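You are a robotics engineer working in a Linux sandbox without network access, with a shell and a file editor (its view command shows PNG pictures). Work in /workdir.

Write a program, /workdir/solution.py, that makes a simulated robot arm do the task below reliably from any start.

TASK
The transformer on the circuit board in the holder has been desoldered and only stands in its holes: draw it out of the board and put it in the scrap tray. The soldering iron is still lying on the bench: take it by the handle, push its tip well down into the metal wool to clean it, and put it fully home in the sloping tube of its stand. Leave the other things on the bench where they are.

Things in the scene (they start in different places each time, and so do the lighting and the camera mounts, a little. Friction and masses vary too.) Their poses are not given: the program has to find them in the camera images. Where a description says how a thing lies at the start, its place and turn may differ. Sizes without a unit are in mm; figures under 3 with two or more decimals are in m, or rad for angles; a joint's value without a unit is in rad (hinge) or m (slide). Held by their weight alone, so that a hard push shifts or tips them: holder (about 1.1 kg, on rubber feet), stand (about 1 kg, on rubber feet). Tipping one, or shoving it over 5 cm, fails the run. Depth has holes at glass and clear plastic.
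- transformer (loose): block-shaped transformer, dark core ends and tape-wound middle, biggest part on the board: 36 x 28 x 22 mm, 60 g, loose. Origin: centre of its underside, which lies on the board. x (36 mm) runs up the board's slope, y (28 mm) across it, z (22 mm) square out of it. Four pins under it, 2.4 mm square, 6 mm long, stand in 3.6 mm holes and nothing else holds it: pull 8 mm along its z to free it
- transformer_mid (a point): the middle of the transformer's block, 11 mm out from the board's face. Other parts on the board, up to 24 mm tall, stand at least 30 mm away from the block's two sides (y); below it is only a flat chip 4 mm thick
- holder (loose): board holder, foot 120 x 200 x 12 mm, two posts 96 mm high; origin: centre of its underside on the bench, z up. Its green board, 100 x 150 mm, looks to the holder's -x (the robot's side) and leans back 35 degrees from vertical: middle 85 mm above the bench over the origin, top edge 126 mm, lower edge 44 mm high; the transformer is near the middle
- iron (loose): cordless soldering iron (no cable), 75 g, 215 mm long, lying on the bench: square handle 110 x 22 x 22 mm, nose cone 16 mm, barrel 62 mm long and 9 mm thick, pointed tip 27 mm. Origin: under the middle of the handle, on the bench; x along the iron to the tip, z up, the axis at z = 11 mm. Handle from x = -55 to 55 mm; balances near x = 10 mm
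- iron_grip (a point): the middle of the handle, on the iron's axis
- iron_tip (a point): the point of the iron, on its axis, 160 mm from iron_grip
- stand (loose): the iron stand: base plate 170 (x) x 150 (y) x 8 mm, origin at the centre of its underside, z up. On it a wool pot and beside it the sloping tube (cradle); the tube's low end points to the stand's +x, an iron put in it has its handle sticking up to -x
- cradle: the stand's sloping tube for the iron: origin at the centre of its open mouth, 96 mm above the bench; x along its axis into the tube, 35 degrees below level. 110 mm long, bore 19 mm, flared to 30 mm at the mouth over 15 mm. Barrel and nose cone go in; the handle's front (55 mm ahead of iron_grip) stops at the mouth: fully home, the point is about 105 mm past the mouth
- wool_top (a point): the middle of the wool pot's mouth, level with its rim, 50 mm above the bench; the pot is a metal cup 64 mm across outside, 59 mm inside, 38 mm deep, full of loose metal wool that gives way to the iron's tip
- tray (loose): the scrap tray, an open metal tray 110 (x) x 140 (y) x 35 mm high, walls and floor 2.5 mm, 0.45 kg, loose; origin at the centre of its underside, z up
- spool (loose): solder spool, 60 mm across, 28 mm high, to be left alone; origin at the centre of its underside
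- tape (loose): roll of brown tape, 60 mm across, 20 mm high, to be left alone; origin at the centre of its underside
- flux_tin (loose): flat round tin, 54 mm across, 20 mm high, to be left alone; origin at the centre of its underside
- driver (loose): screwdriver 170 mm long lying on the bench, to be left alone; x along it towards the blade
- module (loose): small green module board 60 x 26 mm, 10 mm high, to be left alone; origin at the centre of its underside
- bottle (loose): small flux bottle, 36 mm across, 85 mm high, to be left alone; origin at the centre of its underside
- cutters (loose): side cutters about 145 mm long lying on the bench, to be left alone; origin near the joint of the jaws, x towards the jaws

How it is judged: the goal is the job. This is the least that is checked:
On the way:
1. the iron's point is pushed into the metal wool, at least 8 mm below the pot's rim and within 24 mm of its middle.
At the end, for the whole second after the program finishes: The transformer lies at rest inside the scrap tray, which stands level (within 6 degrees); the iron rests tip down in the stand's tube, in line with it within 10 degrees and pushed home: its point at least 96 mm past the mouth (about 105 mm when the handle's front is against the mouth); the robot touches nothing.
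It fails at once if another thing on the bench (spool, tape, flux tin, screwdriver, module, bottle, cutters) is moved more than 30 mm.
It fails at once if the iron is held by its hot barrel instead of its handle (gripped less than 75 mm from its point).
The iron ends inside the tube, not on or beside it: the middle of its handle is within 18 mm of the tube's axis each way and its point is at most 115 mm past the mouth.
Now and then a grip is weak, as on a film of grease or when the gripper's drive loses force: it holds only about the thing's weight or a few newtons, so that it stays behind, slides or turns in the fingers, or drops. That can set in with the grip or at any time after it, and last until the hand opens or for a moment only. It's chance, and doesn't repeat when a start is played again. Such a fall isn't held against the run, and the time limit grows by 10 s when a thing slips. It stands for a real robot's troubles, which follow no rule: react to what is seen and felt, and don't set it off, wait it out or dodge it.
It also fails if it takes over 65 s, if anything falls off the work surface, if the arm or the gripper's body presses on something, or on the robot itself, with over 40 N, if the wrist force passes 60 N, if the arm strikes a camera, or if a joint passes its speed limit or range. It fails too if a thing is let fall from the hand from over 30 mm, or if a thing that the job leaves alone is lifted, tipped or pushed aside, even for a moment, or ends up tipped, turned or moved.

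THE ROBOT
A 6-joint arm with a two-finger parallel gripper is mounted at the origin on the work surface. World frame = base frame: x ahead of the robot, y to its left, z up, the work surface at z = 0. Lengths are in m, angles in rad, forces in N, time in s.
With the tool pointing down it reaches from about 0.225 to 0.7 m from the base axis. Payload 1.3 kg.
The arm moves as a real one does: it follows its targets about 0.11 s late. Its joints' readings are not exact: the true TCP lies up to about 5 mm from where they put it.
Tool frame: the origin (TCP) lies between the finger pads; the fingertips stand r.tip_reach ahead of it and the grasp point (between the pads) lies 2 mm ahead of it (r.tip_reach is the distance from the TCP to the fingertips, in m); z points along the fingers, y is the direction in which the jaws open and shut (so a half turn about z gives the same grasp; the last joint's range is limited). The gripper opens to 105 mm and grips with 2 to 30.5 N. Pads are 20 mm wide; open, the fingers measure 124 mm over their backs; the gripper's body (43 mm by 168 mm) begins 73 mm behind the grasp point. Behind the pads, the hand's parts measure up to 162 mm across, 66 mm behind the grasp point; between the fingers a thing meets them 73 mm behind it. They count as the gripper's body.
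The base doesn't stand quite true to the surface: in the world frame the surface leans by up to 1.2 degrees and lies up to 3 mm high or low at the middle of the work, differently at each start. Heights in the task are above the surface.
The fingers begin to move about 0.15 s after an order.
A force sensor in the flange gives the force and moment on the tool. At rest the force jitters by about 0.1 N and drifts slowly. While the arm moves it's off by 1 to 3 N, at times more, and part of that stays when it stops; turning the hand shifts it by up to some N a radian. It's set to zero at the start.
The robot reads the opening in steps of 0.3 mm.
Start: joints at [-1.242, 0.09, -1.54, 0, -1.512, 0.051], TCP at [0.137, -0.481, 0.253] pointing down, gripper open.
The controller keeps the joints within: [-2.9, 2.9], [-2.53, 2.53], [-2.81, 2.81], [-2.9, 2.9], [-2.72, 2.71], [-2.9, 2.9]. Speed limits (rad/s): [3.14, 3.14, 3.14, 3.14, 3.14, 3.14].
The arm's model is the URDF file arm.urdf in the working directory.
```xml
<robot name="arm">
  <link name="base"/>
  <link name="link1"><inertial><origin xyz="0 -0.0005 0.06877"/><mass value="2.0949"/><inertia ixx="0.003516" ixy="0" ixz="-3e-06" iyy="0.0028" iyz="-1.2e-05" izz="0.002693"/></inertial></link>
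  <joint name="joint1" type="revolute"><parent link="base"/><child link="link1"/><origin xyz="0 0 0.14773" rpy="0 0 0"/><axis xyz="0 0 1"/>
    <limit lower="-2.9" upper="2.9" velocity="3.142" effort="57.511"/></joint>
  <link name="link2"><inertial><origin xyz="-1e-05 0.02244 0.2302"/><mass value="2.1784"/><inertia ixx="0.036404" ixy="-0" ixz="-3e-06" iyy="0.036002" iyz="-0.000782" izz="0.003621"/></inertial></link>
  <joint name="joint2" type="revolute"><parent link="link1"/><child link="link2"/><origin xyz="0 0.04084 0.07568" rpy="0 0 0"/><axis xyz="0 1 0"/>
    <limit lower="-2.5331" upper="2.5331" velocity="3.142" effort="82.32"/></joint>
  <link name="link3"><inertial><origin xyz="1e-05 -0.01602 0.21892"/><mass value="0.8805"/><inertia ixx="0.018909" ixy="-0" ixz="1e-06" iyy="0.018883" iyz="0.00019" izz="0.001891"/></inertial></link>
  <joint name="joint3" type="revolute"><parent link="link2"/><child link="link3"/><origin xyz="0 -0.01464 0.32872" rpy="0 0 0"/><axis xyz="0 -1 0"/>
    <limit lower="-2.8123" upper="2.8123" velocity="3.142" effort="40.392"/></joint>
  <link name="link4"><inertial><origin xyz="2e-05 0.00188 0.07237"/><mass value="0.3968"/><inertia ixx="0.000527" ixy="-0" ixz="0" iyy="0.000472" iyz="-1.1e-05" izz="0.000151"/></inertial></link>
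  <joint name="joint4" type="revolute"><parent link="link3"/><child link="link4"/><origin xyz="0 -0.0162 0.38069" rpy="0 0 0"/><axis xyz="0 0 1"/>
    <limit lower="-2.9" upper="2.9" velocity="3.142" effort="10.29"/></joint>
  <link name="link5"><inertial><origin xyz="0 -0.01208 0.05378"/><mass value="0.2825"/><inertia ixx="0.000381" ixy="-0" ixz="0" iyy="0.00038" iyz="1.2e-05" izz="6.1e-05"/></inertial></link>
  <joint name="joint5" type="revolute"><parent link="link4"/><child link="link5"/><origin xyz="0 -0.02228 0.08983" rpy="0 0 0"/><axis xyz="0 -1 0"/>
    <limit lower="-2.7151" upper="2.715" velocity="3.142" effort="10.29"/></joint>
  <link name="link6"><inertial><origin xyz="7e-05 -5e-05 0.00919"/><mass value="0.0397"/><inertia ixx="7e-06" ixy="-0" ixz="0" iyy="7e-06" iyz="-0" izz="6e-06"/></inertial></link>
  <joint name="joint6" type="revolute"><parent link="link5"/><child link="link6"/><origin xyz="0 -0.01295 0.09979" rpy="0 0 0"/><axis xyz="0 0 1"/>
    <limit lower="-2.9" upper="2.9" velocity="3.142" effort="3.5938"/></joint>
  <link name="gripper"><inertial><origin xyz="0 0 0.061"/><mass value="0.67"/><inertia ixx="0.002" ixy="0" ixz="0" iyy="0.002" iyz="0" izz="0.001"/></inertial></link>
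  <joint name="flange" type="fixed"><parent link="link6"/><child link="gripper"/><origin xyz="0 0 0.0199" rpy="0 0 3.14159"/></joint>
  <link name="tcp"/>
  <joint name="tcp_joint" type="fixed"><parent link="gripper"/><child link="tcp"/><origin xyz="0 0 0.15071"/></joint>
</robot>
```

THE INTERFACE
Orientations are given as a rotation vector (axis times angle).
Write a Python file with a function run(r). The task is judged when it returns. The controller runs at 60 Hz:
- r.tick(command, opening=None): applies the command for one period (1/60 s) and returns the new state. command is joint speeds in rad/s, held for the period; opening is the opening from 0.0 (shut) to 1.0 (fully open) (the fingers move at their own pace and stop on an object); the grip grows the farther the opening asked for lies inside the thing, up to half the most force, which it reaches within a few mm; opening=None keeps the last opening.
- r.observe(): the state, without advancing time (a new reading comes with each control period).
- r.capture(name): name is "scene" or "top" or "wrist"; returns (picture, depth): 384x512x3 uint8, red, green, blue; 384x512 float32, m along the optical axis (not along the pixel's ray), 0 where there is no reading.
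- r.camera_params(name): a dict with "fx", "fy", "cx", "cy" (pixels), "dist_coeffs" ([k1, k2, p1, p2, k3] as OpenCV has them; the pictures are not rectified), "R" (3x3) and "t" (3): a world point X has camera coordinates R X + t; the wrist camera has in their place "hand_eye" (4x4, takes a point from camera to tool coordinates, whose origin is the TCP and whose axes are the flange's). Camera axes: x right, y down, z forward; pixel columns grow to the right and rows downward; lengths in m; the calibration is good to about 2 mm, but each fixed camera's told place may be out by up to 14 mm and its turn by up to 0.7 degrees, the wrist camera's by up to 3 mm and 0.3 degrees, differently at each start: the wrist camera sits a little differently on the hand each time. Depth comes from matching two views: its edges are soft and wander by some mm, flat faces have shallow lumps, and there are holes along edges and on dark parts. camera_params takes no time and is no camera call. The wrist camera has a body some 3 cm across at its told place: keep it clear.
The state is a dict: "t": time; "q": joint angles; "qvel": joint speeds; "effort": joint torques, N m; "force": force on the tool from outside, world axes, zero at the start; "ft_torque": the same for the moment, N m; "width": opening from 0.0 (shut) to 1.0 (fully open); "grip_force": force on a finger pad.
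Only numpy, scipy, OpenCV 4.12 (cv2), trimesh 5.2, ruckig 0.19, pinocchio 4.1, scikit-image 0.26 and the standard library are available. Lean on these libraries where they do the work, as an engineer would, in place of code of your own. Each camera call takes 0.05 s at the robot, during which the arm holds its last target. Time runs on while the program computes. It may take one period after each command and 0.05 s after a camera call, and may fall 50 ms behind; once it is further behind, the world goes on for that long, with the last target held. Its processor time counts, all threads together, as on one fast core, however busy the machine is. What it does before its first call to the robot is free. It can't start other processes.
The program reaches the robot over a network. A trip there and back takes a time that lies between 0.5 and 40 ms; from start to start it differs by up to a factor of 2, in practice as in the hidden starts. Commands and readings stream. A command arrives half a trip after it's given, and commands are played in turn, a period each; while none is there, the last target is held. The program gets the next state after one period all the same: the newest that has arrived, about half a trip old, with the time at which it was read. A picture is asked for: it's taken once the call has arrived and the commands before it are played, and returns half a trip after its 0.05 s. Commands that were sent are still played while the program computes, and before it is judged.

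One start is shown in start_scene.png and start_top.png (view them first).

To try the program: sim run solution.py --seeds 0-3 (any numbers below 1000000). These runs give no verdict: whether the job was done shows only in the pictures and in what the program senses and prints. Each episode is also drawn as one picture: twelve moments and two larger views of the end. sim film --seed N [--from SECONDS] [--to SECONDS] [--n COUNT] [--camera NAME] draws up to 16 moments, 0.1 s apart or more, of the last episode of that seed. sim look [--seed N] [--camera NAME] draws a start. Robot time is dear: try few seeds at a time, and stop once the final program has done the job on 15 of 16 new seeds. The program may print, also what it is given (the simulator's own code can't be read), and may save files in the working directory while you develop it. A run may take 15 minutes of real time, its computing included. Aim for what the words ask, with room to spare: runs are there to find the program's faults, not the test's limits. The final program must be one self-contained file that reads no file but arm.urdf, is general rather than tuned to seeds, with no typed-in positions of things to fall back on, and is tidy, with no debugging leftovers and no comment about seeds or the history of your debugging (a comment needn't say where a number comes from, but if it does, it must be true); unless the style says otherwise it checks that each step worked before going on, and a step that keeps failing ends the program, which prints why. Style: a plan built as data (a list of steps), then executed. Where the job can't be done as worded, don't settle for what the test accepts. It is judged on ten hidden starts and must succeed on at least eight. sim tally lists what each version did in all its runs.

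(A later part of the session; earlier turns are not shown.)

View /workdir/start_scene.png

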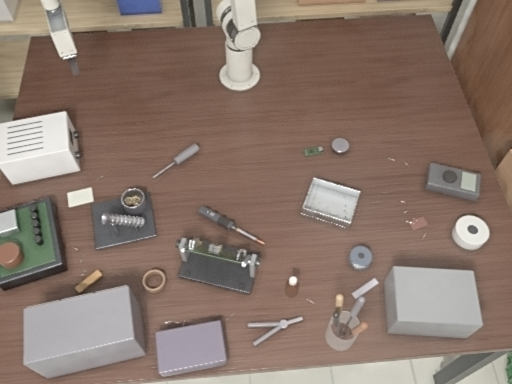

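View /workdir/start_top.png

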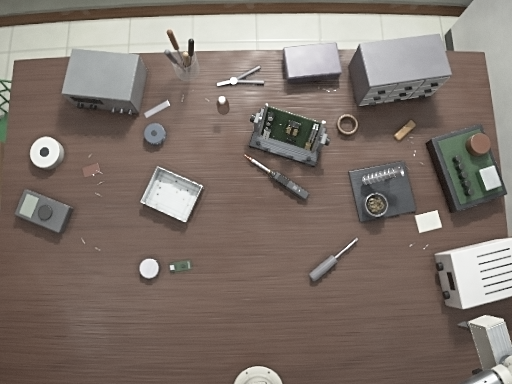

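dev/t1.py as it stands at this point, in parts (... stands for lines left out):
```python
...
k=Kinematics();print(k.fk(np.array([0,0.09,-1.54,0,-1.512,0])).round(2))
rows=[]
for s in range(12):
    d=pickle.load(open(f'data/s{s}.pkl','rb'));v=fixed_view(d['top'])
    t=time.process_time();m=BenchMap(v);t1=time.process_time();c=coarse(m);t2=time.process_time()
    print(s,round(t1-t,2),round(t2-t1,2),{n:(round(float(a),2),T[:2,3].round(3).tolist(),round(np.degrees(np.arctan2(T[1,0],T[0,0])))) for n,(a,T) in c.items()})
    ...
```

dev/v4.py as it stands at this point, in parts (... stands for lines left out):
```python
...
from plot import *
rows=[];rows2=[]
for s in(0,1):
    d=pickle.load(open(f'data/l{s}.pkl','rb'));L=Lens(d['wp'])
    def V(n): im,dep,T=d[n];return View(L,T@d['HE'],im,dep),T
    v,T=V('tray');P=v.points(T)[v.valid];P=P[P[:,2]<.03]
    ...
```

```bash
cd /workdir; cat > solution.py <<'E'
"""Put the desoldered transformer in the scrap tray, then clean the soldering iron and stow it in its stand.

The overhead camera finds things roughly, the wrist camera measures them closely, and moves that end in
contact are watched with the force sensor. The job itself is the list PLAN at the end of this file.
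Poses are 4x4 matrices; lengths are in m.
"""
import itertools
import os
from dataclasses import dataclass
from typing import Callable

import cv2
import numpy as np
import pinocchio as pin
import ruckig
from scipy import ndimage, optimize
from scipy.spatial.transform import Rotation

cv2.setNumThreads(1)
rad, inv, norm = np.radians, np.linalg.inv, np.linalg.norm

DT = 1 / 60
AHEAD, LEFT, UP = np.eye(3)


class StepFailed(Exception):
    """A step did not do what it should; the message says what was noticed."""


# ---------------------------------------------------------------------------------------------- poses

def pose(R=np.eye(3), p=(0, 0, 0)):
    T = np.eye(4)
    T[:3, :3], T[:3, 3] = R, p
    return T


def shift(x=0.0, y=0.0, z=0.0):
    return pose(p=(x, y, z))


def turn(axis, angle):
    return pose(Rotation.from_euler(axis, angle).as_matrix())


def moved(T, offset):
    return pose(T[:3, :3], T[:3, 3] + offset)


def frame(origin, z, x):
    """The pose with the given z axis and with its x axis as near to `x` as can be."""
    z = z / norm(z)
    x = x - z * (x @ z)
    x = x / norm(x)
    return pose(np.column_stack([x, np.cross(z, x), z]), origin)


def apply(T, points):
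    return np.asarray(points) @ T[:3, :3].T + T[:3, 3]


def heading(T):
    return np.arctan2(T[1, 0], T[0, 0])


def angle_between(a, b):
    return np.arccos(np.clip(a @ b, -1, 1))


def grid(*axes):
    return np.stack(np.meshgrid(*axes, indexing="ij"), -1).reshape(-1, len(axes))


def span(half, count):
    return np.linspace(-half, half, count)


# ------------------------------------------------------------------------------------ shapes of things

MAX_OPENING = 0.105
FINGERTIP, PAD_HALF_WIDTH, PAD_HEEL = 0.014, 0.010, -0.033     # in the tool frame
TIP_GAP = 0.0035                                               # left under the fingertips at a grasp

BOARD = shift(z=0.085) @ turn("y", -rad(55))                   # in the holder's frame; z out of the board
BLOCK = np.array([0.036, 0.028, 0.022])
PIN_LENGTH = 0.006
TRAY_INSIDE, TRAY_FLOOR = np.array([0.0525, 0.0675]), 0.0025   # half sizes; floor thickness

# The iron's frame here lies on its axis in the middle of the handle, x towards the point.
IRON_POINT, HANDLE_HALF, HANDLE_RADIUS, IRON_BALANCE = 0.160, 0.055, 0.011, 0.010
IRON_PROFILE = [-HANDLE_HALF, HANDLE_HALF, 0.071, 0.133, IRON_POINT], [0.011, 0.011, 0.0045, 0.0045, 0.0]

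# Where the pot and the tube sit on the stand's plate was measured in wrist camera pictures.
WOOL_TOP, POT_RADIUS = np.array([0.038, 0.037, 0.050]), 0.031
CRADLE = shift(-0.0345, -0.036, 0.096) @ turn("y", rad(35))
HOME_DEPTH = IRON_POINT - HANDLE_HALF
WOOL_DEPTH = 0.024


def box(x, y, x0, x1, half):
    return (x > x0) & (x < x1) & (np.abs(y) < half)


def draw_holder(x, y):
    height = np.where(box(x, y, -0.012, 0.012, 0.105), 0.09, 0.012 * box(x, y, -0.06, 0.06, 0.1))
    return {"height": np.where(box(x, y, -0.032, 0.03, 0.08), np.minimum(0.095 + 1.2 * x, 0.12), height)}


def draw_stand(x, y):
    height = np.where(np.hypot(x - WOOL_TOP[0], y - WOOL_TOP[1]) < 0.032, 0.045, 0.008 * box(x, y, -0.085, 0.085, 0.075))
    return {"height": np.where(box(x, y - CRADLE[1, 3], -0.045, 0.06, 0.013), np.minimum(0.082 - 0.7 * x, 0.095), height)}


def draw_tray(x, y):
    walls = box(x, y, -0.059, 0.059, 0.074) & ~box(x, y, -0.049, 0.049, 0.064)
    return {"height": 0.015 * walls, "grey": box(x, y, -0.055, 0.055, 0.07)}


def draw_iron(x, y):
    handle, barrel = box(x, y, -0.055, 0.06, 0.011), box(x, y, 0.06, 0.14, 0.005)
    return {"height": 0.018 * handle + 0.009 * barrel, "grey": handle | barrel}


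@dataclass
class Outline:
    """How a thing looks from above, and the turns in which it is looked for."""
    name: str
    draw: Callable
    window: tuple          # least x, greatest x, half width
    turns: np.ndarray


HOLDER = Outline("holder", draw_holder, (-0.07, 0.07, 0.115), rad(np.arange(-80, 81, 10)))
STAND = Outline("stand", draw_stand, (-0.09, 0.09, 0.08), rad(np.arange(0, 360, 12)))
TRAY = Outline("tray", draw_tray, (-0.072, 0.072, 0.087), rad(np.arange(0, 180, 10)))
IRON = Outline("iron", draw_iron, (-0.07, 0.165, 0.028), rad(np.arange(0, 360, 6)))


def stand_distance(p):
    """Distance of points, given in the stand's frame, from the wall of its tube or pot."""
    t = apply(inv(CRADLE), p)
    tube = np.hypot(np.hypot(t[:, 1], t[:, 2]) - np.interp(t[:, 0], [0, 0.015], [0.016, 0.011]),
                    t[:, 0] - np.clip(t[:, 0], 0, 0.11))
    w = p - WOOL_TOP
    return np.minimum(tube, np.hypot(np.hypot(w[:, 0], w[:, 1]) - POT_RADIUS, np.maximum(w[:, 2], 0)))


def hand_points(opening):
    """Points on the fingers, and on a hull some 10 mm outside the hand's body and camera."""
    sides = opening / 2 + np.array([0.001, 0.009])
    fingers = grid(span(PAD_HALF_WIDTH, 3), np.concatenate([sides, -sides]), np.linspace(FINGERTIP, -0.05, 6))
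    body = grid(span(0.03, 5), span(0.092, 13), [-0.056, -0.08, -0.11, -0.15])
    camera = grid([0.045, 0.07, 0.095], span(0.028, 4), [-0.108, -0.13, -0.155])
    return np.vstack([fingers, body, camera])


IRON_HULL = grid(np.linspace(-HANDLE_HALF, IRON_POINT, 22), span(0.008, 2), span(0.008, 2))
BLOCK_HULL = grid(span(0.018, 4), span(0.018, 4), [0.0, 0.03])


# ------------------------------------------------------------------------------------------ perception

class Lens:
    def __init__(self, params):
        self.K = np.array([[params["fx"], 0, params["cx"]], [0, params["fy"], params["cy"]], [0, 0, 1]])
        self.distortion = np.asarray(params["dist_coeffs"], float)
        pixels = np.dstack(np.meshgrid(np.arange(512.0), np.arange(384.0)))
        flat = cv2.undistortPoints(pixels.reshape(-1, 1, 2), self.K, self.distortion).reshape(pixels.shape)
        self.rays = np.dstack([flat, np.ones(flat.shape[:2])]).astype(np.float32)


class View:
    """A picture with depth, taken from the camera pose T; `tool` is the tool's pose for a wrist picture."""

    def __init__(self, lens, T, rgb, depth, tool=None):
        self.lens, self.T, self.rgb, self.depth, self.tool = lens, T, rgb, depth, tool
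        self.scene = depth > 0
        if tool is not None:
            p = self.points(tool)
            hand = self.scene & (p[..., 2] < 0.025) & (np.abs(p[..., 0]) < 0.03) & (np.abs(p[..., 1]) < 0.09)
            self.scene &= cv2.dilate(hand.astype(np.uint8), np.ones((11, 11), np.uint8)) == 0

    def points(self, origin=np.eye(4)):
        """Every pixel's point in the given frame."""
        return cv2.transform(self.lens.rays * self.depth[..., None], (inv(origin) @ self.T)[:3].astype(np.float32))

    def depth_beyond(self, points):
        """How far behind each point, given in the camera's frame, the seen surface lies; NaN if unknown."""
        z = np.maximum(points[..., 2], 1e-3)
        x, y = points[..., 0] / z, points[..., 1] / z
        radial = 1 + self.lens.distortion[0] * np.minimum(x * x + y * y, 2)
        (fx, _, cx), (_, fy, cy) = self.lens.K[:2].tolist()
        u, v = (np.float32(a).reshape(-1, points.shape[-2]) for a in (fx * x * radial + cx, fy * y * radial + cy))
        seen = cv2.remap(self.depth, u, v, cv2.INTER_NEAREST).reshape(z.shape)
        return np.where(seen > 0, seen - z, np.nan)


def mount_error(view):
    """How far from their true place the open fingers appear in a wrist picture."""
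    p = view.points(view.tool)[view.depth > 0]
    p = p[(np.abs(p[:, 0]) < 0.016) & (np.abs(p[:, 2] + 0.02) < 0.025) & (np.abs(np.abs(p[:, 1]) - 0.055) < 0.015)]
    pad = p[:, 2] > -0.027
    faces = [np.median(p[pad & (np.abs(p[:, 0]) < 0.005) & (side * p[:, 1] > 0), 1]) for side in (-1, 1)]
    y = np.mean(faces)
    behind_face = np.abs(p[:, 1] - y) - np.ptp(faces) / 2
    x = np.median(p[pad & (np.abs(behind_face - 0.004) < 0.002) & (p[:, 0] > 0.003), 0])
    heel = (np.abs(behind_face - 0.0013) < 0.0005) & (np.abs(p[:, 0] - x + 0.009) < 0.005)
    z = np.median(p[heel & (np.abs(p[:, 2] - PAD_HEEL) < 0.006), 2])
    return np.clip(np.nan_to_num([x - PAD_HALF_WIDTH, y, z - PAD_HEEL]), -0.006, 0.006)


def fit_plane(points, bands):
    """The frame on the plane that holds most points, with its origin above or below the points' origin."""
    A = np.column_stack([points[:, :2], np.ones(len(points))])
    c = np.array([0, 0, np.median(points[:, 2])])
    for band in bands:
        near = np.abs(A @ c - points[:, 2]) < band
        c = np.linalg.lstsq(A[near], points[near, 2], rcond=None)[0]
    return frame(c[2] * UP, np.array([-c[0], -c[1], 1]), AHEAD)


def correlate(image, template):
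    """Normalised correlation that falls to zero where the image has far less contrast than the template."""
    score = cv2.matchTemplate(image, template - template.mean(), cv2.TM_CCORR) / template.size
    mean, square = (cv2.blur(a, template.shape[::-1], anchor=(0, 0))[:score.shape[0], :score.shape[1]]
                    for a in (image, image * image))
    return score / np.sqrt(template.var() * np.maximum(square - mean * mean, 0.25 * template.var()))


class BenchMap:
    """The bench from straight above as one picture shows it: height, and how grey (unlike wood) it is."""
    CELL = 0.004
    LOW, HIGH = np.array([0.1, -0.64]), np.array([0.92, 0.64])
    SHAPE = tuple(np.round((HIGH - LOW) / CELL).astype(int))

    def __init__(self, view):
        p = view.points()[::3, ::3][view.scene[::3, ::3]]
        p = p[(p[:, 0] > 0.1) & (p[:, 0] < 0.8) & (np.abs(p[:, 1]) < 0.6) & (np.abs(p[:, 2]) < 0.05)]
        self.plane = fit_plane(p, (0.02, 0.008, 0.005, 0.004, 0.003))
        p, rgb = view.points(self.plane)[view.scene], view.rgb[view.scene]
        cells, inside = self.cells(p)
        keep = np.flatnonzero(inside & (p[:, 2] > -0.02) & (p[:, 2] < 0.2))
        keep = keep[np.argsort(p[keep, 2])]
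        source = np.full(self.SHAPE, -1)
        source[cells[0][keep], cells[1][keep]] = keep
        gap, nearest = ndimage.distance_transform_edt(source < 0, return_indices=True)
        source = source[tuple(nearest)]
        self.seen = gap < 2
        red, _, blue = np.float32(rgb[source]).transpose(2, 0, 1)
        grey = np.clip(1 - 5 * (red - blue) / (red + 1), 0, 1)
        self.height = p[source, 2] * (gap < 6)
        self.layers = {"height": self.height, "grey": grey * (gap < 6)}

    def cells(self, points):
        index = np.round((points[..., :2] - self.LOW) / self.CELL).astype(int)
        clipped = np.clip(index, 0, np.array(self.SHAPE) - 1)
        return (clipped[..., 0], clipped[..., 1]), (index == clipped).all(-1)

    def find(self, outline, near=None):
        """The pose at which the outline fits best, anywhere on the map or about the pose `near`."""
        if near is None:
            _, place, yaw = self._sweep(outline, outline.turns, (self.LOW + self.HIGH) / 2, 0.62, 2 * self.CELL)
        else:
            place, yaw = near[:2, 3], heading(near)
        radius = np.abs(outline.window).max() + 0.04
        score, place, yaw = self._sweep(outline, yaw + rad(np.arange(-12, 13, 2)), place, radius, self.CELL)
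        if score < 0.62:
            raise StepFailed(f"the {outline.name} is not to be seen (best match {score:.2f})")
        return self.plane @ shift(*place) @ turn("z", yaw)

    def _sweep(self, outline, yaws, centre, radius, cell):
        x0, x1, half = outline.window
        x, y = np.meshgrid(np.arange(x0, x1, cell / 4), np.arange(-half, half, cell / 4), indexing="ij")
        templates = {name: ndimage.gaussian_filter(np.float32(layer), 4)[::4, ::4].copy()
                     for name, layer in outline.draw(x, y).items()}
        layers = {name: cv2.GaussianBlur(self.layers[name], (0, 0), cell / self.CELL / 2) for name in templates}
        size, results = (int(2 * radius / cell),) * 2, []
        for yaw in yaws:
            R = turn("z", yaw)[:2, :2]
            corner = centre - R @ [radius, radius]
            to_map = (np.column_stack([R[:, ::-1] * cell, corner - self.LOW]) / self.CELL)[::-1]
            score = sum(correlate(cv2.warpAffine(layers[name], to_map, size, flags=cv2.INTER_LINEAR | cv2.WARP_INVERSE_MAP),
                                  template) for name, template in templates.items()) / len(templates)
            best = np.unravel_index(score.argmax(), score.shape)
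            results.append((score[best], corner + R @ (np.array(best) * cell - [x0, -half]), yaw))
        return max(results, key=lambda result: result[0])


class Terrain:
    """What stands on the bench, for keeping clear of it: the overhead map, bettered by the last close look."""

    def __init__(self, overview):
        self.overview, self.plane, self.offset = overview, np.eye(4), np.zeros(2)
        self.tops = ndimage.maximum_filter(ndimage.median_filter(overview.height, 3), 7)

    def update(self, close, offset=None):
        """Take in a wrist camera map; `offset` is where that shows a thing less where the overview did."""
        self.plane = close.plane
        self.offset = self.offset if offset is None else offset
        rough = ndimage.shift(ndimage.median_filter(self.overview.height, 3), self.offset / close.CELL, order=0)
        self.tops = np.where(close.seen, ndimage.maximum_filter(close.height, 3), ndimage.maximum_filter(rough, 5))
        self.tops[self.tops < 0.005] = 0

    def clearance(self, points):
        p = apply(inv(self.plane), points)
        return (p[..., 2] - self.tops[self.overview.cells(p)[0]]).min()


def blobs(mask, points, least):
    """The points of each connected patch of the mask that has at least `least` pixels."""
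    mask = cv2.morphologyEx(mask.astype(np.uint8), cv2.MORPH_OPEN, np.ones((2, 2), np.uint8)) & mask
    count, labels, stats, _ = cv2.connectedComponentsWithStats(mask)
    return [points[labels == i] for i in range(1, count) if stats[i, cv2.CC_STAT_AREA] >= least]


def measure_mounted_block(view, holder):
    """The transformer's pose on the board, or None if it is not there."""
    board = holder @ BOARD
    p = view.points(board)
    green = view.rgb[..., 1] > view.rgb[..., 0].astype(int) + 4
    face = p[view.scene & green & (np.abs(p) < [0.075, 0.1, 0.045]).all(-1)]
    if len(face) < 1000:
        raise StepFailed("the board is not to be seen")
    board = board @ fit_plane(face, (0.01, 0.004, 0.002, 0.0015))
    board = frame(board[:3, 3], board[:3, 2], UP)
    p = view.points(board)
    raised = view.scene & (np.abs(p - [0, 0, 0.026]) < [0.06, 0.06, 0.01]).all(-1)
    for blob in sorted(blobs(raised, p, 300), key=len, reverse=True):
        low, high = np.percentile(blob[:, :2], [3, 97], axis=0)
        if (np.abs(high - low - BLOCK[:2] + 0.002) < [0.009, 0.006]).all():
            return board @ shift(*(low + high) / 2)
    return None


def measure_loose_block(view, plane, near, radius):
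    """A block lying within `radius` of the point `near`: the pose of the middle of its top and its two sides' lengths."""
    p = view.points(plane)
    around = view.scene & (norm(p[..., :2] - apply(inv(plane), near)[:2], axis=-1) < radius + 0.03)
    found = []
    for level in np.arange(0.016, 0.07, 0.006):
        for blob in blobs(around & (p[..., 2] > level), p, 250):
            top = np.percentile(blob[:, 2], 70)
            centre, sides, yaw = cv2.minAreaRect(blob[blob[:, 2] > top - 0.01, :2])
            T = plane @ shift(*centre, top) @ turn("z", rad(yaw))
            away = norm(T[:2, 3] - near[:2])
            if 0.018 < min(sides) < 0.036 and 0.024 < max(sides) < 0.046 and away < radius:
                found.append((T, np.array(sides)))
        if found:
            return min(found, key=lambda block: norm(block[0][:2, 3] - near[:2]))
    return None


def measure_stand(view, guess):
    p = view.points(guess)[view.scene]
    p = p[(p[:, 2] > 0.036) & (p[:, 2] < 0.12)]
    p = p[(stand_distance(p) < 0.012) & (norm(p[:, :2] - WOOL_TOP[:2], axis=1) > 0.024)][::2]
    if len(p) < 300:
        raise StepFailed("the stand's tube and pot are not to be seen")

    def correction(v):
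        return shift(v[0], v[1]) @ turn("z", 10 * v[2])

    v = np.zeros(3)
    for scale in (0.003, 0.001):
        v = optimize.least_squares(lambda v: stand_distance(apply(inv(correction(v)), p)), v,
                                   loss="cauchy", f_scale=scale, x_scale=0.001, max_nfev=25).x
    if np.median(stand_distance(apply(inv(correction(v)), p))) > 0.0025:
        raise StepFailed("the stand does not fit its picture")
    return guess @ correction(v)


def iron_skin(step):
    """Points on the iron's upper side, and points just around it, where nothing should be seen."""
    x = np.arange(-HANDLE_HALF + 0.002, 0.135, step)
    radius = np.interp(x, *IRON_PROFILE)
    handle = x < HANDLE_HALF
    on = [np.column_stack([x, 0 * x, radius])]
    on += [np.column_stack([x, 0 * x + y, radius])[handle] for y in (-0.007, 0.007)]
    beside = [np.column_stack([x, side * (radius + 0.005), radius])[::2] for side in (-1, 1)]
    behind = grid([-HANDLE_HALF - 0.003, -HANDLE_HALF - 0.006], span(0.005, 2), [HANDLE_RADIUS])
    return np.vstack(on), np.vstack(beside + [behind])


def best_iron_pose(view, guess, changes, tolerance, step):
    """Of the changes to a pose (x, y, z, roll, pitch, yaw), the one that best explains the depth picture.

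    Also returns the length of skin that was seen where it should be, less that which was seen through.
    """
    on, around = iron_skin(step)
    R = Rotation.from_euler("xyz", changes[:, 3:]).as_matrix()
    offsets = np.einsum("nij,nj->ni", R, changes[:, :3] - IRON_BALANCE * AHEAD) + IRON_BALANCE * AHEAD
    camera = inv(view.T) @ guess
    points = np.float32(np.vstack([on, around])) @ np.float32(camera[:3, :3] @ R).transpose(0, 2, 1)
    beyond = view.depth_beyond(points + np.float32(apply(camera, offsets))[:, None]) / tolerance
    hits = np.nan_to_num(np.exp(-beyond ** 2))
    support = hits[:, :len(on)].sum(1) - (beyond[:, :len(on)] > 2.5).sum(1)
    best = np.argmax(support - hits[:, len(on):].sum(1))
    return guess @ pose(R[best], offsets[best]), support[best] * step


def measure_iron(view, guess, freedom):
    """The iron's pose, sought within `freedom` (x, y, z, roll, pitch, yaw) of a guess; None if it is not there."""
    freedom = np.asarray(freedom, float)
    spacing = np.array([0.006, 0.004, 0.004, 0.2, 0.06, 0.05])
    axes = [span(f, 2 * int(np.ceil(f / s)) + 1) for f, s in zip(freedom, spacing)]
    T, support = best_iron_pose(view, guess, grid(*axes), 0.004, 0.008)
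    for scale, tolerance in ((0.5, 0.003), (0.5, 0.002), (0.25, 0.002), (0.12, 0.002), (0.06, 0.002)):
        axes = [span(s * scale, 3) if f else [0] for f, s in zip(freedom, spacing)]
        T, support = best_iron_pose(view, T, grid(*axes), tolerance, 0.002)
    return T if support > 0.12 else None


# ---------------------------------------------------------------------------------------------- motion

class Kinematics:
    LIMITS = np.array([2.9, 2.53, 2.81, 2.9, 2.71, 2.9]) - 0.04
    SHOULDER, WRIST_TO_TCP, REACH = np.array([0, 0, 0.2234]), 0.2704, 0.795

    def __init__(self):
        beside = os.path.join(os.path.dirname(os.path.abspath(__file__)), "arm.urdf")
        self.model = pin.buildModelFromUrdf(beside if os.path.exists(beside) else "arm.urdf")
        self.data = self.model.createData()
        self.tcp = self.model.getFrameId("tcp")

    def tool(self, q):
        pin.forwardKinematics(self.model, self.data, q)
        return pin.updateFramePlacement(self.model, self.data, self.tcp).homogeneous

    def track(self, T, q):
        """Joint angles for the tool pose T, found from the angles q; None if there are none."""
        for _ in range(30):
            now = self.tool(q)
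            error = np.concatenate([T[:3, 3] - now[:3, 3], pin.log3(T[:3, :3] @ now[:3, :3].T)])
            if norm(error) < 1e-5:
                return q
            J = pin.computeFrameJacobian(self.model, self.data, q, self.tcp, pin.LOCAL_WORLD_ALIGNED)
            step = J.T @ np.linalg.solve(J @ J.T + 1e-5 * np.eye(6), error)
            q = q + step * min(1.0, 0.5 / np.abs(step).max())
        return None

    def solve(self, T):
        """Joint angles for T with the elbow up, well clear of limits and singularities; or None."""
        wrist = T[:3, 3] - self.WRIST_TO_TCP * T[:3, 2]
        if norm(wrist - self.SHOULDER) > self.REACH:
            return None
        q = np.array([np.arctan2(wrist[1], wrist[0]), 0.3, -1.4, 0, -1.2, 0])
        q[5] = heading(inv(self.tool(q)) @ T)
        q = self.track(T, q)
        if q is None:
            return None
        q = (q + np.pi) % (2 * np.pi) - np.pi
        return q if (np.abs(q) < self.LIMITS - 0.05).all() and q[2] < -0.35 and q[4] < -0.3 else None

    def reaches(self, *poses):
        """Whether the arm can pass from each of these nearby poses to the next."""
        qs = [self.solve(T) for T in poses]
        return all(q is not None for q in qs) and np.abs(np.diff(qs, axis=0)).max(initial=0) < 1.0


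def progress(speed, acceleration):
    """A jerk-limited run from 0 to 1, sampled at each control period."""
    request = ruckig.InputParameter(1)
    request.current_position, request.target_position = [0.0], [1.0]
    request.max_velocity, request.max_acceleration, request.max_jerk = [speed], [acceleration], [10 * acceleration]
    trajectory = ruckig.Trajectory(1)
    ruckig.Ruckig(1).calculate(request, trajectory)
    times = DT * np.arange(1, int(trajectory.duration / DT) + 2)
    return np.array([trajectory.at_time(min(t, trajectory.duration))[0][0] for t in times])


def blended_path(waypoints):
    """Joint angles for each period along the waypoints, with the corners rounded."""
    speed, acceleration = np.array([1.3, 1.2, 1.4, 2.0, 2.0, 2.3]), np.array([3.0, 3.0, 3.5, 6.0, 6.0, 6.0])
    path, previous = np.array(waypoints[:1]), 0
    for leg in np.diff(waypoints, axis=0):
        size = np.abs(leg) + 1e-4
        part = progress((speed / size).min(), (acceleration / size).min())[:, None] * leg
        overlap = int(0.45 * min(previous, len(part)))
        path = np.vstack([path, np.repeat(path[-1:], len(part) - overlap, axis=0)])
        path[-len(part):] += part
        previous = len(part)
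    return path


class Arm:
    """Streams joint speeds to the robot and keeps an eye on what the fingers hold."""

    def __init__(self, robot, kinematics):
        self.robot, self.kin = robot, kinematics
        self.state = robot.observe()
        self.q = np.array(self.state["q"])      # where the joints should be
        self.velocity = np.zeros(6)
        self.force = np.array(self.state["force"])
        self.opening = MAX_OPENING
        self.gripped = None                     # the width of the thing in the hand, if any

    @property
    def target(self):
        return self.kin.tool(self.q)

    @property
    def tool(self):
        return self.kin.tool(np.array(self.state["q"]))

    @property
    def width(self):
        return self.state["width"] * MAX_OPENING

    def _tick(self, velocity, trim=0.0):
        self.velocity = np.clip(velocity, -2.8, 2.8)
        self.q = self.q + self.velocity * DT
        self.state = self.robot.tick(self.velocity + trim, self.opening / MAX_OPENING)
        self.force += 0.4 * (self.state["force"] - self.force)
        if self.gripped is not None and self.width < 0.6 * self.gripped:
            self.gripped = None
            self.brake()
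            raise StepFailed("the thing slipped out of the fingers")

    def brake(self):
        periods = int(np.abs(self.velocity).max() / (8 * DT)) + 1
        for velocity in np.linspace(self.velocity, np.zeros(6), periods + 1)[1:]:
            self._tick(velocity)

    def wait(self, seconds):
        for _ in range(round(seconds / DT)):
            self._tick(np.zeros(6))

    def come_to_rest(self):
        self.wait(0.15)
        for _ in range(30):
            if np.abs(self.state["qvel"]).max() < 0.015:
                break
            self.wait(DT)

    def settle(self):
        """Come to rest and trim away what the joints' readings still lack from their targets."""
        self.come_to_rest()
        for _ in range(36):
            if norm(self.tool[:3, 3] - self.target[:3, 3]) < 0.0007:
                break
            self._tick(np.zeros(6), trim=3.0 * (self.q - self.state["q"]))

    def follow(self, path):
        for q in path:
            self._tick((q - self.q) / DT)

    def line(self, T, speed, limit=None, give=False):
        """Move the tool straight to T. Returns False if it stopped early because the force passed `limit`.

        With `give`, the path yields to forces across it.
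        """
        start = self.target
        travel, spin = T[:3, 3] - start[:3, 3], pin.log3(T[:3, :3] @ start[:3, :3].T)
        length = max(norm(travel), 0.15 * norm(spin), 1e-4)
        along = travel / max(norm(travel), 1e-6)
        zero, yielded = self.force.copy(), np.zeros(3)
        for s in progress(speed / length, 0.8 / length):
            force = self.force - zero
            if limit is not None and norm(force) > limit:
                self.brake()
                return False
            across = force - along * (force @ along)
            if give and norm(across) > 3.0:
                yielded += across * (1 - 3.0 / norm(across)) * 0.002 * DT
            q = self.kin.track(pose(pin.exp3(s * spin) @ start[:3, :3], start[:3, 3] + s * travel + yielded), self.q)
            if q is None or (np.abs(q) > self.kin.LIMITS).any() or np.abs(q - self.q).max() > 2.8 * DT:
                self.brake()
                raise StepFailed("the arm cannot follow a straight line here")
            self._tick((q - self.q) / DT)
        return True

    def move_fingers(self, opening):
        """Order an opening and wait until the fingers have stopped."""
        self.gripped, self.opening = None, opening
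        self.wait(0.25)
        for _ in range(20):
            before = self.width
            self.wait(0.07)
            if abs(self.width - before) < 0.0004:
                break

    def grip(self, least, most):
        self.move_fingers(0.0)
        if not least < self.width < most:
            raise StepFailed(f"the fingers closed to {1000 * self.width:.0f} mm, which does not fit the thing")
        if self.state["grip_force"] < 6.0:
            raise StepFailed(f"the grip is only {self.state['grip_force']:.1f} N")
        self.gripped = self.width


# ------------------------------------------------------------------------------------------------ job

def grasp_pose(thing, centre, depth, lean, side):
    """Fingers across the thing's y, in line with the point `centre`, their tips `depth` below that point.

    They lean by `lean` towards the thing's x; `side` (+1 or -1) puts the camera at that end of the thing.
    """
    z = np.array([np.sin(lean), 0, -np.cos(lean)])
    back = FINGERTIP + (PAD_HALF_WIDTH * abs(np.sin(lean)) - depth) / np.cos(lean)
    return thing @ frame(centre - back * z, z, side * AHEAD)


def backed(T, distance):
    return T @ shift(z=-distance)


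def iron_at(point_pose, depth):
    """The iron's pose when its point is `depth` along the x axis of `point_pose`."""
    return point_pose @ shift(x=depth - IRON_POINT)


class Job:
    """What is known about the bench, and the actions that the plan's steps are made of."""
    BLOCK_OPENING, IRON_OPENING = 0.052, 0.048

    def __init__(self, robot):
        self.kin = Kinematics()
        self.robot, self.arm = robot, Arm(robot, self.kin)
        top, wrist = robot.camera_params("top"), robot.camera_params("wrist")
        self.top_lens, self.top_pose = Lens(top), inv(pose(top["R"], top["t"]))
        self.wrist_lens, self.hand_eye = Lens(wrist), np.array(wrist["hand_eye"])
        self.terrain = None
        self.rough = {}                 # poses in the overhead map
        self.tray = self.stand = None   # poses by the wrist camera
        self.iron = None                # where the iron is thought to be; None when it has to be searched for
        self.iron_rest = None           # where it lay at first: a clear place to put it down
        self.grasp = None               # tool pose for taking the transformer
        self.way_out = None             # direction in which the transformer comes free
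        self.block_footing = None       # frame under the transformer, z up when it stands
        self.block_sides = None         # widths at which the fingers may meet it
        self.held = None                # pose of the carried thing in the tool frame
        self.cargo = None               # points on the carried thing in its own frame
        self.block_moved = self.block_in_tray = self.tip_clean = False

    # ---- looking and travelling

    def overview(self):
        return BenchMap(View(self.top_lens, self.top_pose, *self.robot.capture("top")))

    def look(self):
        self.arm.come_to_rest()
        return self.snapshot()

    def snapshot(self):
        rgb, depth = self.robot.capture("wrist")
        self.arm.state = self.robot.observe()
        tool = self.arm.tool
        return View(self.wrist_lens, tool @ self.hand_eye, rgb, depth, tool)

    def expected(self, outline):
        """Where the overhead map puts a thing, corrected by what the wrist camera has shown of that map's error."""
        rough = self.rough[outline.name]
        return self.terrain.plane @ shift(*(rough[:2, 3] + self.terrain.offset)) @ turn("z", heading(rough))

    def clearance(self, poses, opening, load=np.zeros((0, 3))):
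        points = np.vstack([hand_points(opening), load])
        return self.terrain.clearance(np.array([apply(T, points) for T in poses]))

    def travel(self, T):
        """Go to T through the air, rising at either end as far as it takes to clear what is on the bench."""
        goal, start = self.kin.solve(T), self.arm.target
        if goal is None:
            raise StepFailed("the place to go to is out of reach")
        load = apply(self.held, self.cargo) if self.arm.gripped else np.zeros((0, 3))
        opening = max(self.arm.opening, self.arm.width)
        wanted = min(0.03, self.clearance([start, T], opening, load) - 0.005)
        options = []
        for rises in sorted(itertools.product((0, 0.05, 0.1, 0.16), repeat=2), key=sum):
            vias = [self.kin.track(moved(end, rise * UP), q)
                    for end, q, rise in zip((start, T), (self.arm.q, goal), rises) if rise]
            if any(q is None or (np.abs(q) > self.kin.LIMITS).any() for q in vias):
                continue
            path = blended_path([self.arm.q, *vias, goal])
            options.append((self.clearance([self.kin.tool(q) for q in path[::3]], opening, load), path))
            if options[-1][0] >= wanted:
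                break
        room, path = max(options, key=lambda option: option[0])
        if room < min(wanted, 0.005):
            raise StepFailed("there is no clear way to the next place")
        self.arm.follow(path)

    def nearest(self, poses):
        """Of the reachable poses, the one that takes the least joint travel."""
        options = [(norm(q - self.arm.q), i) for i, q in enumerate(map(self.kin.solve, poses)) if q is not None]
        if not options:
            raise StepFailed("the place to go to is out of reach")
        return poses[min(options)[1]]

    def look_from_above(self, point, distance, yaws):
        """Take a wrist picture of a point from as nearly straight above as the arm's reach allows."""
        outward = point * [1, 1, 0] / norm(point[:2])
        for slant in (0.0, 0.2, 0.4):
            sight = (slant * outward - UP) / np.hypot(slant, 1)
            poses = [frame(point - distance * sight, sight, turn("z", yaw)[:3, 0]) @ turn("z", np.pi / 2) @ inv(self.hand_eye)
                     for yaw in yaws]
            if any(self.kin.reaches(T) for T in poses):
                break
        self.travel(self.nearest(poses))
        return self.look()

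    def fresh_overview(self):
        """Draw the arm in, out of the overhead camera's way, and map the bench again."""
        self.travel(turn("z", self.arm.q[0]) @ frame(np.array([0.27, 0, 0.24]), -UP, AHEAD) @ turn("z", np.clip(self.arm.q[5], -2, 2)))
        self.arm.come_to_rest()
        return self.overview()

    def take(self, grasp, opening, widths):
        """Approach a grasp along the fingers and close on the thing."""
        self.arm.opening = opening
        self.travel(backed(grasp, 0.055))
        self.arm.wait(0.15)
        if not self.arm.line(grasp, 0.09, limit=9.0):
            raise StepFailed("the fingers met something on the way in")
        self.arm.settle()
        self.arm.grip(*widths)

    # ---- steps: the bench

    def survey(self):
        overview = self.overview()
        self.hand_eye = shift(*-mount_error(self.snapshot())) @ self.hand_eye
        self.rough = {outline.name: overview.find(outline) for outline in (HOLDER, STAND, TRAY, IRON)}
        self.terrain = Terrain(overview)

    # ---- steps: the transformer

    def find_transformer(self):
        self.arm.opening = MAX_OPENING
        if self.block_moved or not self.find_on_board():
            self.block_moved = True
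            self.find_fallen()

    def find_on_board(self):
        """The fingers come in steeper than the board's normal, which keeps the wrist off its singularity."""
        holder = self.expected(HOLDER)
        leans = -rad([25, 32, 18])
        self.travel(self.first_reachable(
            [backed(grasp_pose(holder @ BOARD, 0.011 * UP, 0.0, lean, 1), 0.115)] for lean in leans)[0])
        block = measure_mounted_block(self.look(), holder)
        if block is None:
            return False
        grasps = (grasp_pose(block, 0.013 * UP, 0.013 - TIP_GAP, lean, 1) for lean in leans)
        self.grasp = self.first_reachable([T, backed(T, 0.055)] for T in grasps)[0]
        self.way_out, self.block_footing = block[:3, 2], block @ shift(z=-PIN_LENGTH)
        self.block_sides = BLOCK[1] - 0.004, BLOCK[1] + 0.004
        return True

    def find_fallen(self):
        """Look for the transformer where the bench has become higher since the survey."""
        before, now = self.terrain.overview, self.fresh_overview()
        risen = ndimage.gaussian_filter(now.height - ndimage.maximum_filter(before.height, 3), 2.0)
        risen[(now.height > 0.1) | ~now.seen] = 0
        for _ in range(3):
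            cell = np.unravel_index(risen.argmax(), risen.shape)
            if risen[cell] < 0.004:
                break
            risen[max(cell[0] - 10, 0):cell[0] + 10, max(cell[1] - 10, 0):cell[1] + 10] = 0
            place = np.append(now.LOW + now.CELL * np.array(cell) + self.terrain.offset, 0.02)
            view = self.look_from_above(place, 0.3, [np.arctan2(place[1], place[0])])
            self.terrain.update(BenchMap(view))
            block = measure_loose_block(view, self.terrain.plane, place, 0.04)
            if block is not None:
                return self.plan_loose_grasp(*block)
        raise StepFailed("the transformer is nowhere to be seen")

    def plan_loose_grasp(self, top, sides):
        tray = self.expected(TRAY) if self.tray is None else self.tray
        if (np.abs(apply(inv(tray), top[:3, 3])[:2]) < TRAY_INSIDE).all():
            self.block_in_tray = True
            return
        options = []
        for quarter, lean, depth in itertools.product(range(4), rad([0, -20, 20, -40, 40]), (0.017, 0.011)):
            width = sides[1 - quarter % 2]
            T = grasp_pose(top @ turn("z", quarter * np.pi / 2), -0.008 * UP, depth - 0.008, lean, 1)
            way_in = [backed(T, d) for d in (0, 0.02, 0.055)]
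            if self.clearance(way_in, width + 0.022) > 0.002 and self.kin.reaches(*way_in):
                pins_in_the_way = width < 0.025
                cost = abs(lean) - 60 * depth + pins_in_the_way + 0.1 * norm(self.kin.solve(T) - self.arm.q)
                options.append((cost, T, width))
        if not options:
            raise StepFailed("the transformer lies where the fingers cannot get at it")
        _, self.grasp, width = min(options, key=lambda option: option[0])
        height = apply(inv(self.terrain.plane), top[:3, 3])[2]
        self.way_out, self.block_footing = UP, top @ shift(z=-min(height, BLOCK[0]))
        self.block_sides = 0.018, width + 0.006

    def take_transformer(self):
        self.take(self.grasp, self.block_sides[1] + 0.018, self.block_sides)
        self.held, self.cargo = inv(self.arm.target) @ self.block_footing, BLOCK_HULL
        if not self.arm.line(moved(self.arm.target, 0.014 * self.way_out), 0.025, limit=14.0, give=True):
            raise StepFailed("the transformer does not come free")
        self.arm.line(moved(self.arm.target, 0.035 * self.way_out + 0.03 * UP), 0.15)

    def put_in_tray(self):
        self.block_moved = True
        guess = self.expected(TRAY) if self.tray is None else self.tray
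        self.travel(backed(self.tray_release_pose(guess), 0.14))
        close = BenchMap(self.look())
        self.tray = close.find(TRAY, near=guess)
        self.terrain.update(close, self.tray[:2, 3] - self.rough[TRAY.name][:2, 3])
        release = self.tray_release_pose(self.tray)
        self.travel(moved(release, 0.045 * UP))
        self.arm.wait(0.15)
        self.arm.line(release, 0.07, limit=5.0)
        self.arm.come_to_rest()
        if (inv(self.tray) @ self.arm.tool @ self.held)[2, 3] > 0.02:
            self.arm.line(moved(release, 0.06 * UP), 0.15)
            raise StepFailed("the transformer met something above the tray's floor")
        self.arm.move_fingers(self.arm.width + 0.018)
        self.arm.line(moved(self.arm.target, 0.05 * UP), 0.25)
        self.arm.opening = MAX_OPENING
        self.travel(backed(release, 0.12))

    def tray_release_pose(self, tray):
        """Stands the transformer just above the middle of the tray's floor."""
        poses = [tray @ shift(z=TRAY_FLOOR + 0.002) @ turn("z", yaw) @ inv(self.held) for yaw in rad(np.arange(0, 360, 20))]
        return self.nearest([T for T in poses if self.kin.reaches(T, backed(T, 0.15))
                             and self.clearance([backed(T, 0.14)], MAX_OPENING) > 0.02])

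    def check_tray(self):
        view = self.look()
        p = view.points(self.tray)
        inside = view.scene & (np.abs(p[..., :2]) < TRAY_INSIDE - 0.006).all(-1) & (np.abs(p[..., 2] - 0.032) < 0.014)
        if not blobs(inside, p, 300):
            raise StepFailed("the transformer is not in the tray")
        self.block_in_tray = True

    # ---- steps: the iron

    def find_stand(self):
        guess = self.expected(STAND)
        view = self.look_from_above(apply(guess, 0.05 * UP), 0.28, [heading(guess)])
        close = BenchMap(view)
        self.stand = measure_stand(view, close.find(STAND, near=guess))
        self.terrain.update(close, self.stand[:2, 3] - self.rough[STAND.name][:2, 3])
        if self.iron_rest is None:
            self.iron = self.iron_rest = self.expected(IRON) @ shift(z=HANDLE_RADIUS)

    def find_iron(self):
        guess, self.iron = self.iron, None
        self.arm.opening = MAX_OPENING
        if guess is None:
            self.rough[IRON.name] = self.fresh_overview().find(IRON)
            guess = self.expected(IRON) @ shift(z=HANDLE_RADIUS)
        self.travel(backed(self.iron_grasp(guess, must_be_clear=False), 0.12))
        view = self.look()
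        close = BenchMap(view)
        self.terrain.update(close)
        if abs(guess[2, 0]) < 0.1:
            guess = close.find(IRON, near=guess) @ shift(z=HANDLE_RADIUS)
        self.iron = measure_iron(view, guess, (0.012, 0.004, 0.004, 0, 0.06, 0.05))
        if self.iron is None:
            raise StepFailed("the iron does not fit its picture")

    def iron_grasp(self, iron, must_be_clear=True):
        """A grasp at the balance point that also lets the arm reach the wool and the tube.

        Leaning the fingers towards the point means less tilt of the hand later, and with the camera at
        the point's end the barrel stays in view.
        """
        fallback = None
        for side, lean in itertools.product((1, -1), rad([20, 10, 0, -10, 30])):
            T = grasp_pose(iron, IRON_BALANCE * AHEAD, HANDLE_RADIUS - TIP_GAP, lean, side)
            held = inv(T) @ iron
            if self.kin.reaches(T, backed(T, 0.12)) and self.tube_line(held) is not None and self.wool_line(held) is not None:
                if self.clearance([backed(T, d) for d in (0, 0.02, 0.055)], self.IRON_OPENING) > 0.001:
                    return T
                if self.clearance([backed(T, 0.12)], MAX_OPENING) > 0.02 and fallback is None:
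                    fallback = T
        if must_be_clear or fallback is None:
            raise StepFailed("the iron lies where the fingers cannot get at it")
        return fallback

    def first_reachable(self, ways):
        for way in ways:
            if self.kin.reaches(*way):
                return way
        raise StepFailed("the place to go to is out of reach")

    def first_clear_line(self, lines, held, depths):
        for line in lines:
            poses = [iron_at(line, depth) @ inv(held) for depth in depths]
            if self.kin.reaches(*poses) and self.clearance(poses, 0.03) > 0.015:
                return line
        return None

    def wool_line(self, held):
        """A frame at the wool's top whose x is the line along which the iron goes in; None if none is in reach."""
        lines = (self.stand @ shift(*WOOL_TOP) @ turn("z", yaw) @ shift(x=-0.006) @ turn("y", slope)
                 for slope in rad([60, 52]) for yaw in rad([0, -25, 25, -50, 50, -80, 80]))
        return self.first_clear_line(lines, held, (-0.04, 0.03))

    def tube_line(self, held):
        """The tube's frame, rolled about its axis as far as the arm's reach needs; None if out of reach."""
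        lines = (self.stand @ CRADLE @ turn("x", roll) for roll in rad([0, -15, 15, -30, 30]))
        return self.first_clear_line(lines, held, (-0.04, 0.04, HOME_DEPTH + 0.01))

    def take_iron(self):
        self.take(self.iron_grasp(self.iron), self.IRON_OPENING, (0.018, 0.027))
        held = inv(self.arm.tool) @ self.iron
        self.held = frame(held[:3, 3] * [1, 0, 1], held[:3, 2] * [1, 0, 1], held[:3, 0] * [1, 0, 1])
        self.cargo, self.iron = IRON_HULL, None
        self.arm.line(moved(self.arm.target, 0.05 * UP), 0.2)
        self.check_hold()

    def check_hold(self):
        """Measure the iron's pose in the hand; fail if it has slipped by much since the last time."""
        view = self.look()
        iron = measure_iron(view, view.tool @ self.held, (0.048, 0, 0.012, 0, 1.2, 0))
        if iron is None:
            raise StepFailed("the iron is not to be seen in the hand")
        before, self.held = self.held, inv(view.tool) @ iron
        slid, turned = norm(self.held[:3, 3] - before[:3, 3]), angle_between(self.held[:3, 0], before[:3, 0])
        if slid > 0.008 or turned > rad(7):
            raise Slipped(f"the iron slid {1000 * slid:.0f} mm and turned {np.degrees(turned):.0f} degrees in the fingers")

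    def tool_for(self, line, depth):
        return iron_at(line, depth) @ inv(self.held)

    def point_in(self, origin):
        """Where the held iron's point is now, in the given frame."""
        return apply(inv(origin) @ self.arm.tool @ self.held, IRON_POINT * AHEAD)

    def line_up(self, line, distance):
        """Bring the iron onto a line, its point `distance` short of the origin, as it really sits in the hand."""
        if line is None:
            raise Slipped("held like this, the iron cannot be brought into line")
        self.travel(self.tool_for(line, -distance - 0.015))
        self.check_hold()
        self.arm.line(self.tool_for(line, -distance), 0.1)
        self.arm.settle()

    def draw_back(self, line, depth):
        """Draw the iron back along a line until its point is at `depth`."""
        self.arm.line(moved(self.arm.target, (depth - self.point_in(line)[0]) * line[:3, 0]), 0.15)

    def clean_tip(self):
        line = self.wool_line(self.held)
        self.line_up(line, 0.015)
        try:
            self.arm.line(self.tool_for(line, WOOL_DEPTH / -line[2, 0]), 0.04, limit=12.0)
            self.check_hold()
            point = self.point_in(self.stand) - WOOL_TOP
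        finally:
            self.draw_back(line, -0.035)
        if point[2] > -0.015 or norm(point[:2]) > 0.017:
            raise StepFailed(f"the point got only {-1000 * point[2]:.0f} mm into the wool")
        self.tip_clean = True

    def stow_iron(self):
        line = self.tube_line(self.held)
        self.line_up(line, 0.012)
        try:
            if self.arm.line(self.tool_for(line, HOME_DEPTH - 0.01), 0.07, limit=8.0, give=True):
                self.arm.wait(0.2)
                self.arm.line(self.tool_for(line, HOME_DEPTH + 0.006), 0.012, limit=4.0)
            self.check_hold()
            point = self.point_in(line)
            if point[0] < HOME_DEPTH - 0.006 or norm(point[1:]) > 0.012:
                raise StepFailed(f"the iron stopped with its point {1000 * point[0]:.0f} mm past the tube's mouth")
        except StepFailed:
            if self.arm.gripped:
                self.draw_back(line, -0.03)
            raise
        self.iron = self.arm.tool @ self.held
        self.arm.move_fingers(self.IRON_OPENING)
        self.arm.line(backed(self.arm.target, 0.07), 0.2)

    def check_iron(self):
        self.arm.wait(0.2)
        self.iron = measure_iron(self.look(), self.iron, (0.03, 0.008, 0.012, 0, 0.18, 0.1))
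        if self.iron is None:
            raise StepFailed("the iron is not in its stand")
        in_tube = inv(self.stand @ CRADLE) @ self.iron
        depth, askew = apply(in_tube, IRON_POINT * AHEAD)[0], angle_between(in_tube[:3, 0], AHEAD)
        print(f"The iron's point is {1000 * depth:.0f} mm past the mouth, {np.degrees(askew):.1f} degrees off the tube's line.")
        if depth < HOME_DEPTH - 0.007 or askew > rad(9):
            raise StepFailed("the iron is not home in its tube")

    # ---- recovery

    def lay_iron_down(self):
        """Put the iron back where it lay, so that it can be gripped afresh."""
        down = self.iron_rest @ inv(self.held)
        self.travel(moved(down, 0.04 * UP))
        self.arm.wait(0.15)
        self.arm.line(down, 0.05, limit=4.0)
        self.iron = self.iron_rest
        self.let_go()

    def let_go(self):
        self.arm.move_fingers(max(self.arm.width + 0.018, self.IRON_OPENING))
        if self.clearance([self.arm.target], self.arm.opening) < 0.03:
            self.arm.line(backed(self.arm.target, 0.06), 0.2)

    def recover(self, failure):
        """Leave the hand either empty and clear of things, or with a sound grip."""
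        if not self.arm.gripped:
            self.let_go()
        elif isinstance(failure, Slipped):
            self.lay_iron_down()


class Slipped(StepFailed):
    """The iron is still in the hand, but has to be gripped afresh."""


# ----------------------------------------------------------------------------------------------- plan

@dataclass
class Step:
    name: str
    action: Callable
    if_empty_handed: str = None                   # the step to go back to when a failure leaves the hand empty
    needless: Callable = lambda job: False


PLAN = [
    Step("survey the bench", Job.survey),
    Step("find the transformer", Job.find_transformer),
    Step("take the transformer", Job.take_transformer, "find the transformer", lambda job: job.block_in_tray),
    Step("put it in the tray", Job.put_in_tray, "find the transformer", lambda job: job.block_in_tray),
    Step("check the tray", Job.check_tray, "find the transformer", lambda job: job.block_in_tray),
    Step("find the stand", Job.find_stand),
    Step("find the iron", Job.find_iron),
    Step("take the iron", Job.take_iron, "find the iron"),
    Step("clean the tip", Job.clean_tip, "find the iron", lambda job: job.tip_clean),
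    Step("stow the iron", Job.stow_iron, "find the iron"),
    Step("check the iron", Job.check_iron, "find the iron"),
]
MOST_TRIES = 4


def run(r):
    job = Job(r)
    names = [step.name for step in PLAN]
    failures = dict.fromkeys(names, 0)
    index = 0
    while index < len(PLAN):
        step = PLAN[index]
        try:
            if not step.needless(job):
                step.action(job)
            index += 1
        except StepFailed as failure:
            failures[step.name] += 1
            print(f"{job.arm.state['t']:.1f} s, {step.name}: {failure}")
            if failures[step.name] == MOST_TRIES:
                print(f"Giving up: '{step.name}' failed {MOST_TRIES} times.")
                return
            job.recover(failure)
            if step.if_empty_handed and not job.arm.gripped:
                index = names.index(step.if_empty_handed)
    print(f"Done after {job.arm.state['t']:.1f} s.")
E
cat > dev/t2.py <<'E'
import sys,time,pickle;sys.path.insert(0,'.')
from solution import *
np.set_printoptions(precision=4,suppress=True)
for s in range(12):
    d=pickle.load(open(f'data/s{s}.pkl','rb'));im,dep,p=d['top'];m=BenchMap(View(Lens(p),inv(pose(p['R'],p['t'])),im,dep))
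    print([(o.name,m.find(o)[:2,3],round(np.degrees(heading(m.find(o))))) for o in(HOLDER,STAND,TRAY,IRON)])
for s in (0,1):
    d=pickle.load(open(f'data/l{s}.pkl','rb'));L=Lens(d['wp']);HE=d['HE']
    def V(n): im,dep,T=d[n];return View(L,T@HE,im,dep,T)
    e=mount_error(V('tray'));HE=shift(*-e)@HE;print('mount',e)
    im,dep,p=d['top'];m=BenchMap(View(Lens(p),inv(pose(p['R'],p['t'])),im,dep))
    t=time.time();b=measure_mounted_block(V('tr0'),m.find(HOLDER));print('block',b[:3,3],time.time()-t)
    print('tray',BenchMap(V('tray')).find(TRAY,m.find(TRAY))[:3,3])
    for n in('st0','st1'):
        t=time.time();g=BenchMap(V(n)).find(STAND,m.find(STAND));S=measure_stand(V(n),g);print(n,g[:3,3],S[:3,3],np.degrees(heading(S)),time.time()-t)
    for n in('ir0','ir1'):
        g=BenchMap(V(n)).find(IRON,m.find(IRON))@shift(z=.011);t=time.time();I=measure_iron(V(n),g,(0.012, 0.004, 0.004, 0, 0.06, 0.05));print(n,g[:3,3],I[:3,3],I[:3,0],time.time()-t)
    t=time.time();I=measure_iron(V(n),I@turn('y',.4)@shift(.02),(0.048, 0, 0.012, 0, 1.2, 0));print(I[:3,3],I[:3,0],time.time()-t)
E
python3 dev/t2.py
```

```text
[('holder', array([0.7211, 0.0876]), -6), ('stand', array([0.4993, 0.2453]), 74), ('tray', array([ 0.5488, -0.3693]), 124), ('iron', array([ 0.5922, -0.068 ]), 172)]
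[('holder', array([0.6655, 0.1398]), 40), ('stand', array([ 0.4405, -0.3148]), 92), ('tray', array([0.3909, 0.3771]), 90), ('iron', array([ 0.4661, -0.0236]), 18)]
[('holder', array([0.7133, 0.0057]), -22), ('stand', array([0.5651, 0.2375]), 84), ('tray', array([ 0.5319, -0.3002]), 122), ('iron', array([0.4345, 0.0151]), -10)]
[('holder', array([ 0.667 , -0.1008]), -2), ('stand', array([0.6145, 0.21  ]), 92), ('tray', array([ 0.467 , -0.2259]), 72), ('iron', array([0.5377, 0.0091]), 100)]
[('holder', array([0.6419, 0.0975]), -12), ('stand', array([0.4599, 0.2405]), 78), ('tray', array([ 0.4331, -0.4058]), 114), ('iron', array([ 0.4846, -0.0098]), -28)]
[('holder', array([ 0.7128, -0.0531]), -10), ('stand', array([ 0.5308, -0.3178]), 88), ('tray', array([0.5388, 0.3862]), 162), ('iron', array([0.5862, 0.0865]), -122)]
[('holder', array([ 0.6749, -0.0413]), -6), ('stand', array([0.565 , 0.4139]), 98), ('tray', array([ 0.4665, -0.3149]), 124), ('iron', array([0.5268, 0.0617]), -130)]
[('holder', array([ 0.691 , -0.0173]), -6), ('stand', array([0.4598, 0.2686]), 86), ('tray', array([ 0.5767, -0.1958]), 52), ('iron', array([0.4244, 0.002 ]), 4)]
[('holder', array([0.6899, 0.0671]), 10), ('stand', array([ 0.587 , -0.2798]), 86), ('tray', array([0.6047, 0.3942]), 66), ('iron', array([ 0.5884, -0.0978]), 164)]
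[('holder', array([0.7033, 0.0096]), 20), ('stand', array([0.5348, 0.2932]), 78), ('tray', array([ 0.5455, -0.2996]), 34), ('iron', array([ 0.5384, -0.0242]), 132)]
[('holder', array([ 0.7068, -0.133 ]), -12), ('stand', array([ 0.4876, -0.2689]), 86), ('tray', array([0.6264, 0.2163]), 120), ('iron', array([ 0.4287, -0.0366]), -6)]
[('holder', array([0.5396, 0.1204]), 20), ('stand', array([ 0.4594, -0.2647]), 94), ('tray', array([0.5717, 0.3557]), 170), ('iron', array([ 0.559 , -0.0778]), -154)]
mount [-0.0012 -0.001  -0.0005]
block [0.7037 0.0711 0.0955] 0.029162168502807617
tray [ 0.5394 -0.3696 -0.0033]
st0 [0.4852 0.2327 0.0035] [0.4852 0.2368 0.0036] 73.89755397610976 0.06608700752258301
st1 [0.4874 0.2403 0.0028] [0.4844 0.2371 0.0028] 74.76108732862981 0.0661156177520752
ir0 [ 0.5829 -0.0699  0.0109] [ 0.5772 -0.0666  0.011 ] [-0.9938  0.1113  0.0062] 0.012317419052124023
ir1 [ 0.5829 -0.0699  0.0112] [ 0.5807 -0.0672  0.0113] [-0.9927  0.1203  0.0023] 0.011682510375976562
[ 0.5827 -0.0674  0.0115] [-0.9927  0.1202  0.0037] 0.027788162231445312
mount [-0.0004 -0.0042 -0.0009]
block [0.6733 0.1052 0.091 ] 0.030059337615966797
tray [0.4019 0.3496 0.0016]
st0 [ 0.447  -0.3346  0.0015] [ 0.4469 -0.3337  0.0015] 90.38754524044602 0.0633699893951416
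st1 [ 0.4504 -0.3308  0.0005] [ 0.4472 -0.334   0.0006] 91.5472014840981 0.06476092338562012
ir0 [ 0.4711 -0.0483  0.012 ] [ 0.4772 -0.0454  0.0116] [ 0.9479  0.3177 -0.0216] 0.011710166931152344
ir1 [ 0.4711 -0.0483  0.0116] [ 0.4769 -0.0445  0.0113] [ 0.9467  0.321  -0.0254] 0.011869668960571289
[ 0.477  -0.0444  0.0114] [ 0.9468  0.321  -0.024 ] 0.023296117782592773
```

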